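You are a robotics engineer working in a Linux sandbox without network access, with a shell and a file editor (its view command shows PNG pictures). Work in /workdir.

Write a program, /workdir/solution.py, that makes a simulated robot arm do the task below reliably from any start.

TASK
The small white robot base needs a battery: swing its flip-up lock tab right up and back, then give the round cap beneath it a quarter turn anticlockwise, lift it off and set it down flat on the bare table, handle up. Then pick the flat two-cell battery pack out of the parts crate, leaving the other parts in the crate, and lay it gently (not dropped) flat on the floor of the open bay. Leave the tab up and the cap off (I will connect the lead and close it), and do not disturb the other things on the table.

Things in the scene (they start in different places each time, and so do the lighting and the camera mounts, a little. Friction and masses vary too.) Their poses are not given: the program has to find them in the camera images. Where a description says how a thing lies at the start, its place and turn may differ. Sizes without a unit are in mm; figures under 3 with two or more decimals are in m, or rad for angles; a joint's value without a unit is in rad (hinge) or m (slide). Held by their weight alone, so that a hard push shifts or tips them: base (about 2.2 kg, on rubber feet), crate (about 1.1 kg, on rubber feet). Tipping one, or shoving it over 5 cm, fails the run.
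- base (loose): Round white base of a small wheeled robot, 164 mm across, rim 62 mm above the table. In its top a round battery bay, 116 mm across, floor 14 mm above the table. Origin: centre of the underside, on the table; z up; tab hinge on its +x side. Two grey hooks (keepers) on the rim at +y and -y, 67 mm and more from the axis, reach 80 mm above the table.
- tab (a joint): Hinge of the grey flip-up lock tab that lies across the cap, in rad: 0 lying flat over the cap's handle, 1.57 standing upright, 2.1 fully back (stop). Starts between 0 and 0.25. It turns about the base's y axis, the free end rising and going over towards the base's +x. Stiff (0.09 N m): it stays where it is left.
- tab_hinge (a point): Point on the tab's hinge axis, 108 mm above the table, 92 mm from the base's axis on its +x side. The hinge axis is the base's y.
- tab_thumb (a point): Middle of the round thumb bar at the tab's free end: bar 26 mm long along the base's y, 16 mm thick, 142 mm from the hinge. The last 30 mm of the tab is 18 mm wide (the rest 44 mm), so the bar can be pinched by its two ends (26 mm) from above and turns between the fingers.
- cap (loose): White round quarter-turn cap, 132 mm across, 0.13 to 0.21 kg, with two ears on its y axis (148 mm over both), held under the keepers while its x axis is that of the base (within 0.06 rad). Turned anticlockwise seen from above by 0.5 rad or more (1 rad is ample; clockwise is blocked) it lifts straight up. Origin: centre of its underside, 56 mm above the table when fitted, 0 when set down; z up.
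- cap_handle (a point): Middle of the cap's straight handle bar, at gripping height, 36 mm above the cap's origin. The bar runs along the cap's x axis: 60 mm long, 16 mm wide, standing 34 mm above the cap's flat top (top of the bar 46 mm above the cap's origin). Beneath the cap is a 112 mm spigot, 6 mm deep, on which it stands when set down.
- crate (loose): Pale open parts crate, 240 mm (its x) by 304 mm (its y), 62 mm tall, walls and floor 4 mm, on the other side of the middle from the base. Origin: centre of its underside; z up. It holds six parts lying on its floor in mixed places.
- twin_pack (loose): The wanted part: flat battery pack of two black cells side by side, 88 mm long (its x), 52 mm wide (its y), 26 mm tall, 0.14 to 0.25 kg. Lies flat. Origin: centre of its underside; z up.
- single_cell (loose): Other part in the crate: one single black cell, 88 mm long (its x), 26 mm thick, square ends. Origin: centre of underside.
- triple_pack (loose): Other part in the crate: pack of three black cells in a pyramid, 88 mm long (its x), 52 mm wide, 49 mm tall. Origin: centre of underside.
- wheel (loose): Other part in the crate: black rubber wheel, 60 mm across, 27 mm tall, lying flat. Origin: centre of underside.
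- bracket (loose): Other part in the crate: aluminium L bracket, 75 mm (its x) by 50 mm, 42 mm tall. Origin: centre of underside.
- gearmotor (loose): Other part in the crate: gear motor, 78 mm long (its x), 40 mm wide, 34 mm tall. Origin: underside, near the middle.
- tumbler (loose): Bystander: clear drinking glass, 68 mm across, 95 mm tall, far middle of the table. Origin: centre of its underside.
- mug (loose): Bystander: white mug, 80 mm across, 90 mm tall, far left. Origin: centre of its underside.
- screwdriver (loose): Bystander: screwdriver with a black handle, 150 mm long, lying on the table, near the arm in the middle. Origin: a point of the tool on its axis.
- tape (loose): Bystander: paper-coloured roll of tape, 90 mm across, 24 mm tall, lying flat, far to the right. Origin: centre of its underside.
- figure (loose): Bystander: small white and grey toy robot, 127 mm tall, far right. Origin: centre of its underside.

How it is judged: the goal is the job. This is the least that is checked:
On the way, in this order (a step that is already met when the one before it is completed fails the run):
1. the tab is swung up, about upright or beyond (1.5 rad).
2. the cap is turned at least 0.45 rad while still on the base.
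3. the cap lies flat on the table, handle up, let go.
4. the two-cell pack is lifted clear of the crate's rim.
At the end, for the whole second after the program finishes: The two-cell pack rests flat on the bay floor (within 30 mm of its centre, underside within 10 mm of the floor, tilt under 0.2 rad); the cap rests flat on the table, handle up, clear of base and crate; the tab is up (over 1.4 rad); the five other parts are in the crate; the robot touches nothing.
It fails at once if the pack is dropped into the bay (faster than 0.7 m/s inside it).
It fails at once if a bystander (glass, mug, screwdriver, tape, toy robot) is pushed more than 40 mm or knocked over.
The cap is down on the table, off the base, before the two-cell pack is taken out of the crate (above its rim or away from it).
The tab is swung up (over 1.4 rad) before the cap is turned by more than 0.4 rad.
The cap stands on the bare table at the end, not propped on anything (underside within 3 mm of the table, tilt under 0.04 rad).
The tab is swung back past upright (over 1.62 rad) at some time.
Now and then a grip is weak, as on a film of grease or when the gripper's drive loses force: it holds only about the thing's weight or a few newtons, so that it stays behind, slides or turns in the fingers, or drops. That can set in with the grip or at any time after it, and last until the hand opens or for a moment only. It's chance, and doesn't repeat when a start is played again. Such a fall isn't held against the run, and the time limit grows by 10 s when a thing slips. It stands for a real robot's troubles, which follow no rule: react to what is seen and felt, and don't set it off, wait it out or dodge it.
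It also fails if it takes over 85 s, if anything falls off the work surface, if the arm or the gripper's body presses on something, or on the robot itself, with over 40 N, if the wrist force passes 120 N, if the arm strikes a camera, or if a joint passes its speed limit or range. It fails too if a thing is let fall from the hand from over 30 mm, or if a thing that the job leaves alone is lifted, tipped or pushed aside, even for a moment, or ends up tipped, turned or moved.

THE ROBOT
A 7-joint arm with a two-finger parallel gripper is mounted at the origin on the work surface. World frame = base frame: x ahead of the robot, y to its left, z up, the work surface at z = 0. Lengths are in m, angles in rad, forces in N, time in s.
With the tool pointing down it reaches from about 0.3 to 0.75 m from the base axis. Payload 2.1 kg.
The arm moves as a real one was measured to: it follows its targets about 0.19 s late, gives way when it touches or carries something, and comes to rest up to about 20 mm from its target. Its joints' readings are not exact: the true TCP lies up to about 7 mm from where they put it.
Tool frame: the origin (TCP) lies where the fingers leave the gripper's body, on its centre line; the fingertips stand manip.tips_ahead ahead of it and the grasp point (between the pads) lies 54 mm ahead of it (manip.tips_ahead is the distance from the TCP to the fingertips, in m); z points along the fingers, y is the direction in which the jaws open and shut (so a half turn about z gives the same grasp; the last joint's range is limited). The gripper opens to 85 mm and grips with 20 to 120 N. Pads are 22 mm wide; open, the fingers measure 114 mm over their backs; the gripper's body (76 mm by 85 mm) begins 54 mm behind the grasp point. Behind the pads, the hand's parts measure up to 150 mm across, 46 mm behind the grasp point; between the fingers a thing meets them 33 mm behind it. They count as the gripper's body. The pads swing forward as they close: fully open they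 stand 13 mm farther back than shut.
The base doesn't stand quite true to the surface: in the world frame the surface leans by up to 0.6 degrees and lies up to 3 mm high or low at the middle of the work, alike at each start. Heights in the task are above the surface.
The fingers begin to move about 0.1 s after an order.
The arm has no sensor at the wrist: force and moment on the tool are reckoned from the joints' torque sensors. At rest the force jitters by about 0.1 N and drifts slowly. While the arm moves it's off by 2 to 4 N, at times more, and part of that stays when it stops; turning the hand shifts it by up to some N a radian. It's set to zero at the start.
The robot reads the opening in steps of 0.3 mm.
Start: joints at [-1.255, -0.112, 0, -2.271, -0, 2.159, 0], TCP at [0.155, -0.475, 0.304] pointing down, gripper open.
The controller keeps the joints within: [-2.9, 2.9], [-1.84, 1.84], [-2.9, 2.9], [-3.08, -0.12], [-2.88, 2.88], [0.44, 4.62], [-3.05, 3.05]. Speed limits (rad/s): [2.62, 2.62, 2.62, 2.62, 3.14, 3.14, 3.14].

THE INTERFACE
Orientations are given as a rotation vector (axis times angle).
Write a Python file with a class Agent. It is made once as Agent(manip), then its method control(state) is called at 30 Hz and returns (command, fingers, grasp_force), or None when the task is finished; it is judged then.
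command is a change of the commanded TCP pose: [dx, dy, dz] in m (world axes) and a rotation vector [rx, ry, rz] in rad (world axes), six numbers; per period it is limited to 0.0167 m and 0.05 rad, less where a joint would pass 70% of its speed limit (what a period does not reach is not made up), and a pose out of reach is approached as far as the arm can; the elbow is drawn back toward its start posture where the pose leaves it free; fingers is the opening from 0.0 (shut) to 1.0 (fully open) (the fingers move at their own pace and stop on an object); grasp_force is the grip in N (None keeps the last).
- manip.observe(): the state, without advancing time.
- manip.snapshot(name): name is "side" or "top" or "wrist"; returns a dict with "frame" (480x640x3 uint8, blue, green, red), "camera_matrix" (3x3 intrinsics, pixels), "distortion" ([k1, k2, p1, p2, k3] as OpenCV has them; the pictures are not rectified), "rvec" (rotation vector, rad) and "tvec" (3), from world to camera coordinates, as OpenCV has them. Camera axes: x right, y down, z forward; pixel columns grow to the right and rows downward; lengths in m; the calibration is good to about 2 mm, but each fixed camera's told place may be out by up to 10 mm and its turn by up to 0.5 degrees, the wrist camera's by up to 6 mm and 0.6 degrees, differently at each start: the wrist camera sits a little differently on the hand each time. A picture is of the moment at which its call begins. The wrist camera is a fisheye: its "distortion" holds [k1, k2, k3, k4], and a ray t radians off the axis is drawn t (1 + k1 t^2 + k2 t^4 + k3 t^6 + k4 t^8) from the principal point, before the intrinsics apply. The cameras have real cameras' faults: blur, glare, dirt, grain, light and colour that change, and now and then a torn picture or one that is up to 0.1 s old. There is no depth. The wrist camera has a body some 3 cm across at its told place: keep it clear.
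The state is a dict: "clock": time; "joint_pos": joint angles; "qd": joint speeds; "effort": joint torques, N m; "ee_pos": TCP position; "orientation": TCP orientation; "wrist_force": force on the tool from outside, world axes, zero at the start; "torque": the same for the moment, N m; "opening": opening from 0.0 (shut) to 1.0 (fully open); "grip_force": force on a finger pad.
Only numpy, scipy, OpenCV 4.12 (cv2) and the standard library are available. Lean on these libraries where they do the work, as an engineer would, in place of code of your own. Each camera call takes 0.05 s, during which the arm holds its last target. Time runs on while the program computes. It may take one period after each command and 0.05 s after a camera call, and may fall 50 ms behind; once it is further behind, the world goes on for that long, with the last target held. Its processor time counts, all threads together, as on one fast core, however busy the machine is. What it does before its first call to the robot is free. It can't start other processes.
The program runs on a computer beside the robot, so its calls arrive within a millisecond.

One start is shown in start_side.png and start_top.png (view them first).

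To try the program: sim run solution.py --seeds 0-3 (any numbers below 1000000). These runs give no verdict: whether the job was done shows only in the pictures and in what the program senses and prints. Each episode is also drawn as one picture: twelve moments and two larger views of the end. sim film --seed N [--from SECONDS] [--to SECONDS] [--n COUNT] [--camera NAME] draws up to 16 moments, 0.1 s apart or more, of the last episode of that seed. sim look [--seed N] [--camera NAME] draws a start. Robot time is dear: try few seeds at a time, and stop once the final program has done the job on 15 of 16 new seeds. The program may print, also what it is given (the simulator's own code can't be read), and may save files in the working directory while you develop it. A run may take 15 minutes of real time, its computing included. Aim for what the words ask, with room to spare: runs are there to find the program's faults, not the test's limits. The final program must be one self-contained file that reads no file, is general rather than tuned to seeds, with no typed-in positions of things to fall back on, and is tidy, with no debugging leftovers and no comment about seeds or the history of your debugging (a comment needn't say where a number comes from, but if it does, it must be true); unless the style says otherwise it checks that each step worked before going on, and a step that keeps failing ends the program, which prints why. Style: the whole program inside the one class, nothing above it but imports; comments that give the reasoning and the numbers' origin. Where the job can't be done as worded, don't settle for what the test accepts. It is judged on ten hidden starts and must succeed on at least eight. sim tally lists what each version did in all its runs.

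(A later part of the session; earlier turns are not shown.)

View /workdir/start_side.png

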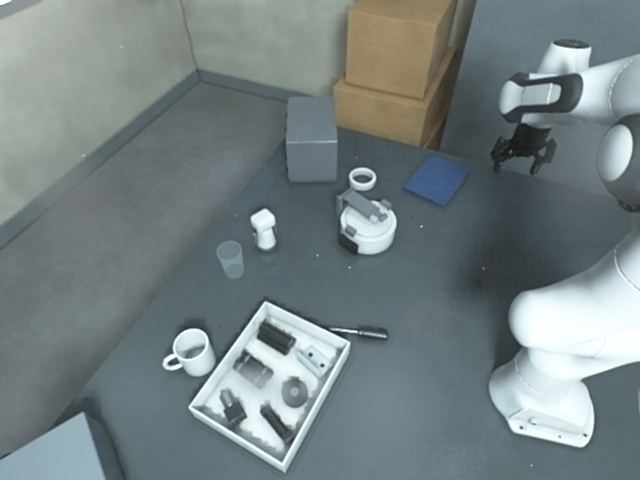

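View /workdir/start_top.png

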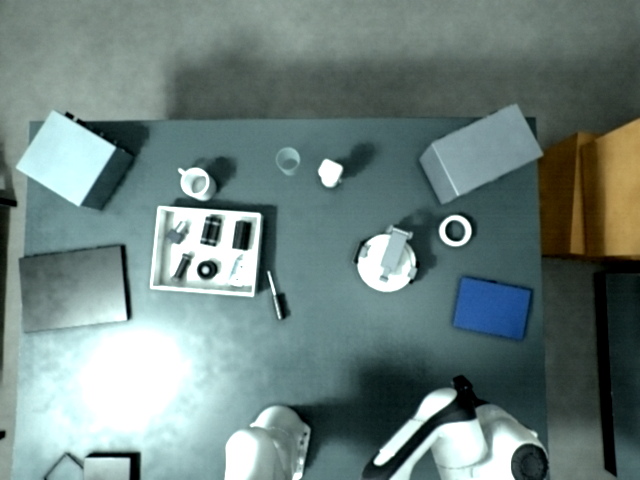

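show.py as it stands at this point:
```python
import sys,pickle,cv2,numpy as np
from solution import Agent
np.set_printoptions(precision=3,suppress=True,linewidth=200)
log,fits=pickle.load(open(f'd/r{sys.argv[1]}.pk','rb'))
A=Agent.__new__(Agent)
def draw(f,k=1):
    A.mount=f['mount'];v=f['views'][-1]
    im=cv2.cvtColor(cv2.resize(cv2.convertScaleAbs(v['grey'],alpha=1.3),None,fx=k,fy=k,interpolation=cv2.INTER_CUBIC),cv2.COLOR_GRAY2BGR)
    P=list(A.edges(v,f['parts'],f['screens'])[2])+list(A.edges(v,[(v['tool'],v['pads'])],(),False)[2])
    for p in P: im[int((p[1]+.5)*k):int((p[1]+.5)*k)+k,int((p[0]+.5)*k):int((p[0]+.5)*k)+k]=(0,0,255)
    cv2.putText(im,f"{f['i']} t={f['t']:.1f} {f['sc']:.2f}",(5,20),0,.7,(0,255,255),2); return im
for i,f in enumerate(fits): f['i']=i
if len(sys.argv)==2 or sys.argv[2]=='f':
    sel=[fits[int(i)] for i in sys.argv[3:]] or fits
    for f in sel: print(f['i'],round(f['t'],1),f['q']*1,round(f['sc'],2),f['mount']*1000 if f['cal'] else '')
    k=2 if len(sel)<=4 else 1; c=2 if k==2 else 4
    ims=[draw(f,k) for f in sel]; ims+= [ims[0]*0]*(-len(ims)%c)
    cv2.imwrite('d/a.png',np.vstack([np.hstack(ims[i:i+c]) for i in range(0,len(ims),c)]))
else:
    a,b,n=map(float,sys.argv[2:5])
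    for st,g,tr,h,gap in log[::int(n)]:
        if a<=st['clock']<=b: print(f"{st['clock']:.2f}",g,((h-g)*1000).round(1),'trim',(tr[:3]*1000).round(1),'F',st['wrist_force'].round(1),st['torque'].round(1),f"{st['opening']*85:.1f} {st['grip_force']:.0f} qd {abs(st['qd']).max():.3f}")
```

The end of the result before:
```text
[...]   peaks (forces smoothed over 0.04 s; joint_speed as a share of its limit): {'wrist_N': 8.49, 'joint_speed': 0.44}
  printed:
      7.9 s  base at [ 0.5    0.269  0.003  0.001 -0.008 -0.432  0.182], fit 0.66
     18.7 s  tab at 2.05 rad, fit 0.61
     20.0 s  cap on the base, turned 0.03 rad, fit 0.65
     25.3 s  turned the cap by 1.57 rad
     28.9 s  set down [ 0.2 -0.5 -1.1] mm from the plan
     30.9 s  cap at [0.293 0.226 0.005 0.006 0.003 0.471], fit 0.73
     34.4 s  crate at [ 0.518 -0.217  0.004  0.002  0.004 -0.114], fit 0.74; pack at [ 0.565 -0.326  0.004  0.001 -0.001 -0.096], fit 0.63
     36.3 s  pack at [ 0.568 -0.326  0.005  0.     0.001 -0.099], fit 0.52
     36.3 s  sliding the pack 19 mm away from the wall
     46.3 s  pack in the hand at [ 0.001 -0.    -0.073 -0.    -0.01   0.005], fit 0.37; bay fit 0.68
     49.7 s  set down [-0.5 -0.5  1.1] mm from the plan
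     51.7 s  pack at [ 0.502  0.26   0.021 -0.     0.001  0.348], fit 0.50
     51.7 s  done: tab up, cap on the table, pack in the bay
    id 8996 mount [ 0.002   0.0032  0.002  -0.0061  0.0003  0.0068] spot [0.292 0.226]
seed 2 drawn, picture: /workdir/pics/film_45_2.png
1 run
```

```bash
cd /workdir; python3 show.py 8996 36.2 42.5 4 | cut -c1-180; python3 show.py 8996 ; sim film --seed 2 --from 37.3 --to 42.5 --n 12 --camera wrist
```

View /workdir/d/a.png

```text
36.33 [ 0.565 -0.326  0.155  0.001 -0.    -0.096] [  3.4  -1.1   0.6  10.5 -11.7   1.8] trim [ 4.6  0.  -1.7] F [-0.8  1.2 -0.3] [-0.   0.1 -0.1] 59.2 0 qd 0.005
36.46 [ 0.565 -0.325  0.151 -0.013  0.001 -0.096] [  2.7  -2.6   3.7  20.9 -10.2   4.8] trim [ 0.6  5.5 -8.3] F [-0.5  0.2  1.3] [-0.1  0.  -0.1] 59.2 0 qd 0.173
36.59 [ 0.566 -0.321  0.142 -0.055  0.005 -0.097] [-0.3 -5.7  9.3 37.  -3.6  0.4] trim [  0.6   7.2 -11.9] F [ 0.  -0.8 -0.1] [0.  0.1 0. ] 59.2 0 qd 0.360
36.73 [ 0.568 -0.316  0.127 -0.114  0.012 -0.098] [-2.  -5.5 13.2 50.6 -3.3 -2.8] trim [  1.    5.1 -10.3] F [-0.4  0.9  0.4] [ 0.   0.1 -0. ] 59.2 0 qd 0.527
36.86 [ 0.569 -0.311  0.115 -0.167  0.017 -0.099] [-1.8 -2.7 11.6 45.1 -4.  -2.7] trim [ 0.9  1.8 -4.5] F [ 0.7  1.1 -0.1] [0.1 0.1 0. ] 59.2 0 qd 0.547
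36.99 [ 0.57  -0.309  0.109 -0.194  0.02  -0.099] [-0.6  1.3  4.9 24.5 -3.8 -0.1] trim [ 0.5 -0.6  0.1] F [ 0.5  1.2 -0.6] [0.2 0.1 0. ] 59.2 0 qd 0.355
37.12 [ 0.57  -0.308  0.107 -0.199  0.021 -0.099] [ 0.3  3.7 -1.3  5.9 -2.9  2.8] trim [ 0.7 -0.9 -0.9] F [ 0.2  2.1 -0.9] [ 0.3  0.  -0. ] 59.2 0 qd 0.106
37.26 [ 0.57  -0.308  0.107 -0.199  0.021 -0.099] [-0.1  2.8 -2.7  0.  -0.9  2.7] trim [ 0.7 -2.4  0.1] F [ 1.2  2.7 -0.3] [0.1 0.1 0.1] 59.2 0 qd 0.048
37.39 [ 0.57  -0.308  0.107 -0.199  0.021 -0.099] [-1.   1.  -2.4 -4.2  0.9  1.3] trim [ 1.  -3.2  1.3] F [0.1 1.9 0. ] [ 0.2  0.  -0. ] 59.2 0 qd 0.026
37.52 [ 0.57  -0.308  0.107 -0.199  0.021 -0.099] [-1.3  0.2 -2.3 -6.1  1.7  0.7] trim [ 1.6 -3.4  2.4] F [-0.1  1.1  0.2] [ 0.2  0.  -0. ] 59.2 0 qd 0.016
37.66 [ 0.57  -0.308  0.107 -0.199  0.021 -0.099] [-1.5 -0.1 -2.3 -6.8  2.   0.4] trim [ 2.2 -3.4  3.4] F [0.3 0.8 0.8] [0.2 0.1 0. ] 59.2 0 qd 0.005
37.79 [ 0.57  -0.308  0.107 -0.199  0.021 -0.099] [-1.8 -0.7 -2.3 -6.9  2.3 -0.4] trim [ 3.  -3.2  4.5] F [0.8 1.  0.5] [0.2 0.1 0. ] 59.2 0 qd 0.010
37.92 [ 0.57  -0.308  0.107 -0.199  0.021 -0.099] [-1.8 -1.5 -1.9 -7.2  1.7 -1.4] trim [ 3.9 -2.7  5.5] F [-0.1 -0.   0.4] [ 0.2  0.  -0. ] 59.2 0 qd 0.020
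38.06 [ 0.57  -0.308  0.107 -0.199  0.021 -0.099] [-0.8 -1.6 -1.4 -6.1 -0.8 -1.5] trim [ 4.5 -1.9  6.2] F [ 1.1  0.9 -0.8] [0.3 0.1 0.1] 59.2 0 qd 0.042
38.19 [ 0.57  -0.308  0.107 -0.199  0.021 -0.099] [ 0.5 -1.2 -0.9 -4.3 -3.8 -0.8] trim [ 4.5 -1.3  6.7] F [ 0.1  0.3 -1.7] [0.4 0.  0. ] 59.2 0 qd 0.044
38.33 [ 0.57  -0.308  0.107 -0.199  0.021 -0.099] [ 1.4 -0.6 -0.7 -2.6 -6.   0.4] trim [ 3.9 -0.9  7.1] F [-0.1  0.8 -0.4] [ 0.3  0.  -0. ] 59.2 0 qd 0.038
38.46 [ 0.57  -0.308  0.107 -0.199  0.021 -0.099] [ 1.8 -0.2 -0.8 -1.5 -6.8  1.6] trim [ 3.1 -0.7  7.4] F [-0.6  0.  -0. ] [ 0.3  0.  -0. ] 59.2 0 qd 0.028
38.59 [ 0.57  -0.308  0.107 -0.199  0.021 -0.099] [ 1.7 -0.3 -0.9 -1.1 -6.9  2.3] trim [ 2.3 -0.6  7.8] F [-0.4  0.4 -0.2] [ 0.3  0.  -0. ] 59.2 0 qd 0.021
38.73 [ 0.57  -0.308  0.106 -0.199  0.021 -0.099] [ 1.7 -0.3  1.  -1.5 -7.   2.1] trim [  8.   -7.1 -15.5] F [-0.3  0.9  0. ] [ 0.2  0.  -0. ] 59.2 0 qd 0.023
38.86 [ 0.57  -0.311  0.093 -0.199  0.021 -0.099] [ 1.2  1.8 10.9 -0.1 -3.9  2.2] trim [  6.7  -5.8 -10.9] F [-0.   1.2  1.2] [ 0.2  0.  -0. ] 59.2 0 qd 0.109
38.99 [ 0.569 -0.313  0.083 -0.199  0.021 -0.099] [-0.4  2.3  8.9  6.7  4.1  0.4] trim [ 4.9 -2.3  4.4] F [-0.1  1.3 -1. ] [ 0.2  0.  -0. ] 59.2 0 qd 0.186
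39.12 [ 0.569 -0.313  0.083 -0.197  0.02  -0.099] [-1.6  0.6  0.7  6.3  1.7 -0.1] trim [ 4.8 -3.6  3.4] F [ 0.3  0.9 -1. ] [0.2 0.1 0. ] 59.2 0 qd 0.072
39.26 [ 0.569 -0.312  0.084 -0.154  0.016 -0.099] [ -1.8  -1.1  -2.  -33.4   4.4  -0.8] trim [ 3.8 -1.4  9.7] F [-1.   0.9 -0.8] [ 0.2  0.  -0.1] 59.2 0 qd 0.166
39.39 [ 0.57  -0.309  0.087 -0.065  0.007 -0.099] [ -0.1  -1.4  -3.7 -79.9   9.    0. ] trim [3.4 1.1 8.2] F [-0.2 -0.1  0.6] [ 0.2  0.  -0. ] 59.2 0 qd 0.501
39.52 [ 0.57  -0.308  0.088 -0.007  0.002 -0.099] [  0.2  -1.9  -2.6 -60.7  13.   -3.2] trim [2.1 0.7 7.2] F [-0.5 -0.2 -0.6] [ 0.1  0.  -0. ] 59.2 0 qd 0.448
39.66 [ 0.57  -0.308  0.088  0.     0.001 -0.099] [ -0.3  -4.1  -0.  -23.4   9.1  -6.6] trim [ 3.9 -1.1  1.8] F [ 0.  -0.7 -0.2] [0.1 0.1 0. ] 59.2 0 qd 0.180
39.79 [ 0.57  -0.308  0.085  0.     0.001 -0.099] [ -0.2  -4.7   3.8 -12.    3.3  -3.8] trim [ 7.3 -0.9 -5.4] F [-1.1  0.  -0.2] [ 0.  -0.  -0.1] 59.2 0 qd 0.078
39.92 [ 0.57  -0.308  0.081  0.     0.001 -0.099] [ 0.1 -2.7  4.4 -6.3  3.   0.8] trim [6.9 0.8 1. ] F [-2.2  1.2  4.6] [-0.2  0.2 -0.1] 59.2 1 qd 0.059
40.06 [ 0.57  -0.308  0.081  0.     0.001 -0.099] [ 1.3 -1.   3.8 -4.8  0.6  3. ] trim [ 6.9  1.4 -2.3] F [-0.9 -0.9  0.4] [-0.2  0.1 -0.1] 59.2 1 qd 0.016
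40.19 [ 0.57  -0.308  0.081  0.     0.001 -0.099] [ 1.6 -0.   2.7 -2.3 -0.2  3.1] trim [ 6.2  1.6 -3.8] F [ 0.4 -2.   1.3] [-0.2  0.1  0. ] 59.2 1 qd 0.024
40.33 [ 0.57  -0.308  0.081  0.     0.001 -0.099] [ 1.5  0.2  0.6 -0.4 -0.9  2. ] trim [ 5.4  1.5 -4.5] F [ 0.7 -0.3  0.6] [-0.3  0.   0. ] 59.2 1 qd 0.027
40.46 [ 0.57  -0.308  0.081  0.     0.001 -0.099] [ 1.1  0.1 -1.3  1.1 -1.   0.6] trim [ 4.9  1.4 -4.2] F [0.4 0.1 0.2] [-0.2 -0.  -0. ] 59.2 0 qd 0.019
40.59 [ 0.57  -0.308  0.081  0.     0.001 -0.099] [ 0.8  0.1 -2.2  1.9 -0.5  0.1] trim [ 4.4  1.4 -3.3] F [-0.7  0.2 -0. ] [-0.2 -0.1 -0.1] 59.2 0 qd 0.005
40.73 [ 0.57  -0.308  0.081  0.     0.001 -0.099] [ 0.8  0.1 -2.3  2.  -0.5 -0. ] trim [ 4.1  1.4 -2.2] F [-0.9  0.3 -0.1] [-0.2 -0.1 -0.1] 59.2 0 qd 0.001
40.86 [ 0.57  -0.308  0.081  0.     0.001 -0.099] [ 0.8  0.1 -2.3  2.  -0.5 -0. ] trim [ 3.7  1.4 -1.2] F [-0.9  0.4 -0. ] [-0.2 -0.1 -0.1] 59.2 0 qd 0.001
40.99 [ 0.57  -0.308  0.081  0.     0.001 -0.099] [ 0.8  0.1 -2.3  2.  -0.6 -0. ] trim [ 3.3  1.3 -0.1] F [-0.6  0.5 -0.1] [-0.2 -0.1 -0.1] 59.2 0 qd 0.001
41.12 [ 0.57  -0.308  0.081  0.     0.001 -0.099] [ 0.8  0.  -2.3  2.  -0.5 -0. ] trim [2.9 1.3 1. ] F [-0.6  0.5 -0.1] [-0.1 -0.1 -0.1] 59.2 0 qd 0.001
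41.26 [ 0.57  -0.308  0.081  0.     0.001 -0.099] [ 0.8  0.  -2.3  2.  -0.6 -0. ] trim [2.6 1.3 2. ] F [-0.6  0.5 -0. ] [-0.1 -0.1 -0.1] 59.2 0 qd 0.001
41.39 [ 0.57  -0.308  0.081  0.     0.001 -0.099] [ 0.8  0.  -2.3  2.  -0.6 -0. ] trim [2.2 1.3 3.1] F [-0.6  0.5 -0.2] [-0.1 -0.1 -0.1] 59.2 0 qd 0.001
41.52 [ 0.57  -0.308  0.081  0.     0.001 -0.099] [ 0.8  0.  -2.3  2.  -0.6 -0.1] trim [2.  1.3 3.6] F [-0.6  0.5 -0.2] [-0.1 -0.1 -0.1] 59.2 0 qd 0.001
41.66 [ 0.57  -0.308  0.081  0.     0.001 -0.099] [ 0.8 -0.1 -2.2  1.9 -0.7 -0.2] trim [2.  1.3 3.6] F [-4.4  2.5 14. ] [ 0.5  0.6 -0.1] 50.8 22 qd 0.017
41.79 [ 0.57  -0.308  0.081  0.     0.001 -0.099] [ 1.3  0.  -0.9  1.3 -2.6  0.2] trim [1.4 1.6 6. ] F [-1.   0.3 -2.1] [ 0.   0.  -0.1] 49.8 62 qd 0.009
41.92 [ 0.57  -0.308  0.084  0.     0.001 -0.099] [ 1.3  0.3 -3.9  1.6 -2.3  0.4] trim [-3.8  4.3 19.4] F [-1.2  0.4 -2.1] [ 0.  -0.  -0.1] 49.8 62 qd 0.001
42.06 [ 0.57  -0.308  0.096  0.     0.001 -0.099] [  1.9  -0.1 -13.9   0.3  -4.9   0.4] trim [-5.8  5.1 29.2] F [ 0.3  1.2 -2.3] [-0.1  0.1  0. ] 49.8 62 qd 0.074
42.19 [ 0.57  -0.308  0.118  0.     0.001 -0.099] [  2.7  -0.4 -24.5  -1.2  -8.3   0.4] trim [-5.8  4.8 31.6] F [ 0.1  0.3 -3.9] [0.1 0.1 0. ] 49.8 62 qd 0.241
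42.33 [ 0.57  -0.308  0.144  0.     0.001 -0.099] [  3.3  -0.6 -28.   -0.3  -8.1   0.5] trim [-4.8  4.1 25.3] F [-0.5 -0.2 -2.3] [ 0.  0. -0.] 49.8 62 qd 0.365
42.46 [ 0.57  -0.308  0.166  0.     0.001 -0.099] [  3.   -0.2 -22.5   1.   -7.5   0.8] trim [ 0.5  1.3 15.1] F [-0.  -0.  -1.4] [ 0.  0. -0.] 49.8 62 qd 0.365
0 5.9 [ 0.501  0.268  0.004  0.005 -0.014 -0.433  0.159] 0.6 
1 7.7 [ 0.5    0.269  0.003  0.001 -0.008 -0.432  0.182] 0.66 [ 1.618  2.931  2.046 -8.307  2.003  4.899]
2 9.6 [ 0.5    0.269  0.004  0.004 -0.007 -0.428  0.177] 0.66 [ 1.962  3.205  2.008 -6.148  0.313  6.843]
3 18.6 [ 0.5    0.271  0.003  0.005 -0.006 -0.433] 0.73 
4 18.6 [ 0.5    0.271  0.003  0.002 -0.007 -0.434  2.054] 0.61 
5 19.9 [ 0.5    0.27   0.004 -0.001 -0.002 -0.435  0.026] 0.68 
6 19.9 [ 0.5    0.27   0.061 -0.003  0.001 -0.411] 0.65 
7 30.9 [0.293 0.226 0.005 0.006 0.003 0.471] 0.73 
8 33.7 [ 0.518 -0.217  0.004  0.002  0.004 -0.114] 0.74 
9 33.7 [ 0.565 -0.326  0.004  0.001 -0.001 -0.096] 0.63 
10 33.7 [ 0.442 -0.217  0.009  0.     0.     0.025] 0.15 
11 33.7 [ 0.616 -0.324  0.008  0.    -0.001  0.047] 0.25 
12 36.1 [ 0.568 -0.326  0.005  0.     0.001 -0.099] 0.52 
13 36.1 [ 0.568 -0.326  0.005  0.015  0.003 -0.098] 0.54 
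14 45.9 [ 0.001 -0.    -0.073 -0.    -0.01   0.005] 0.37 
15 45.9 [ 0.5    0.27   0.004  0.001  0.004 -0.428] 0.68 
16 51.6 [ 0.502  0.26   0.021 -0.     0.001  0.348] 0.5 
17 51.6 [0.502 0.26  0.021 0.013 0.013 0.349] 0.49 
picture: /workdir/pics/part_1_2.png
```

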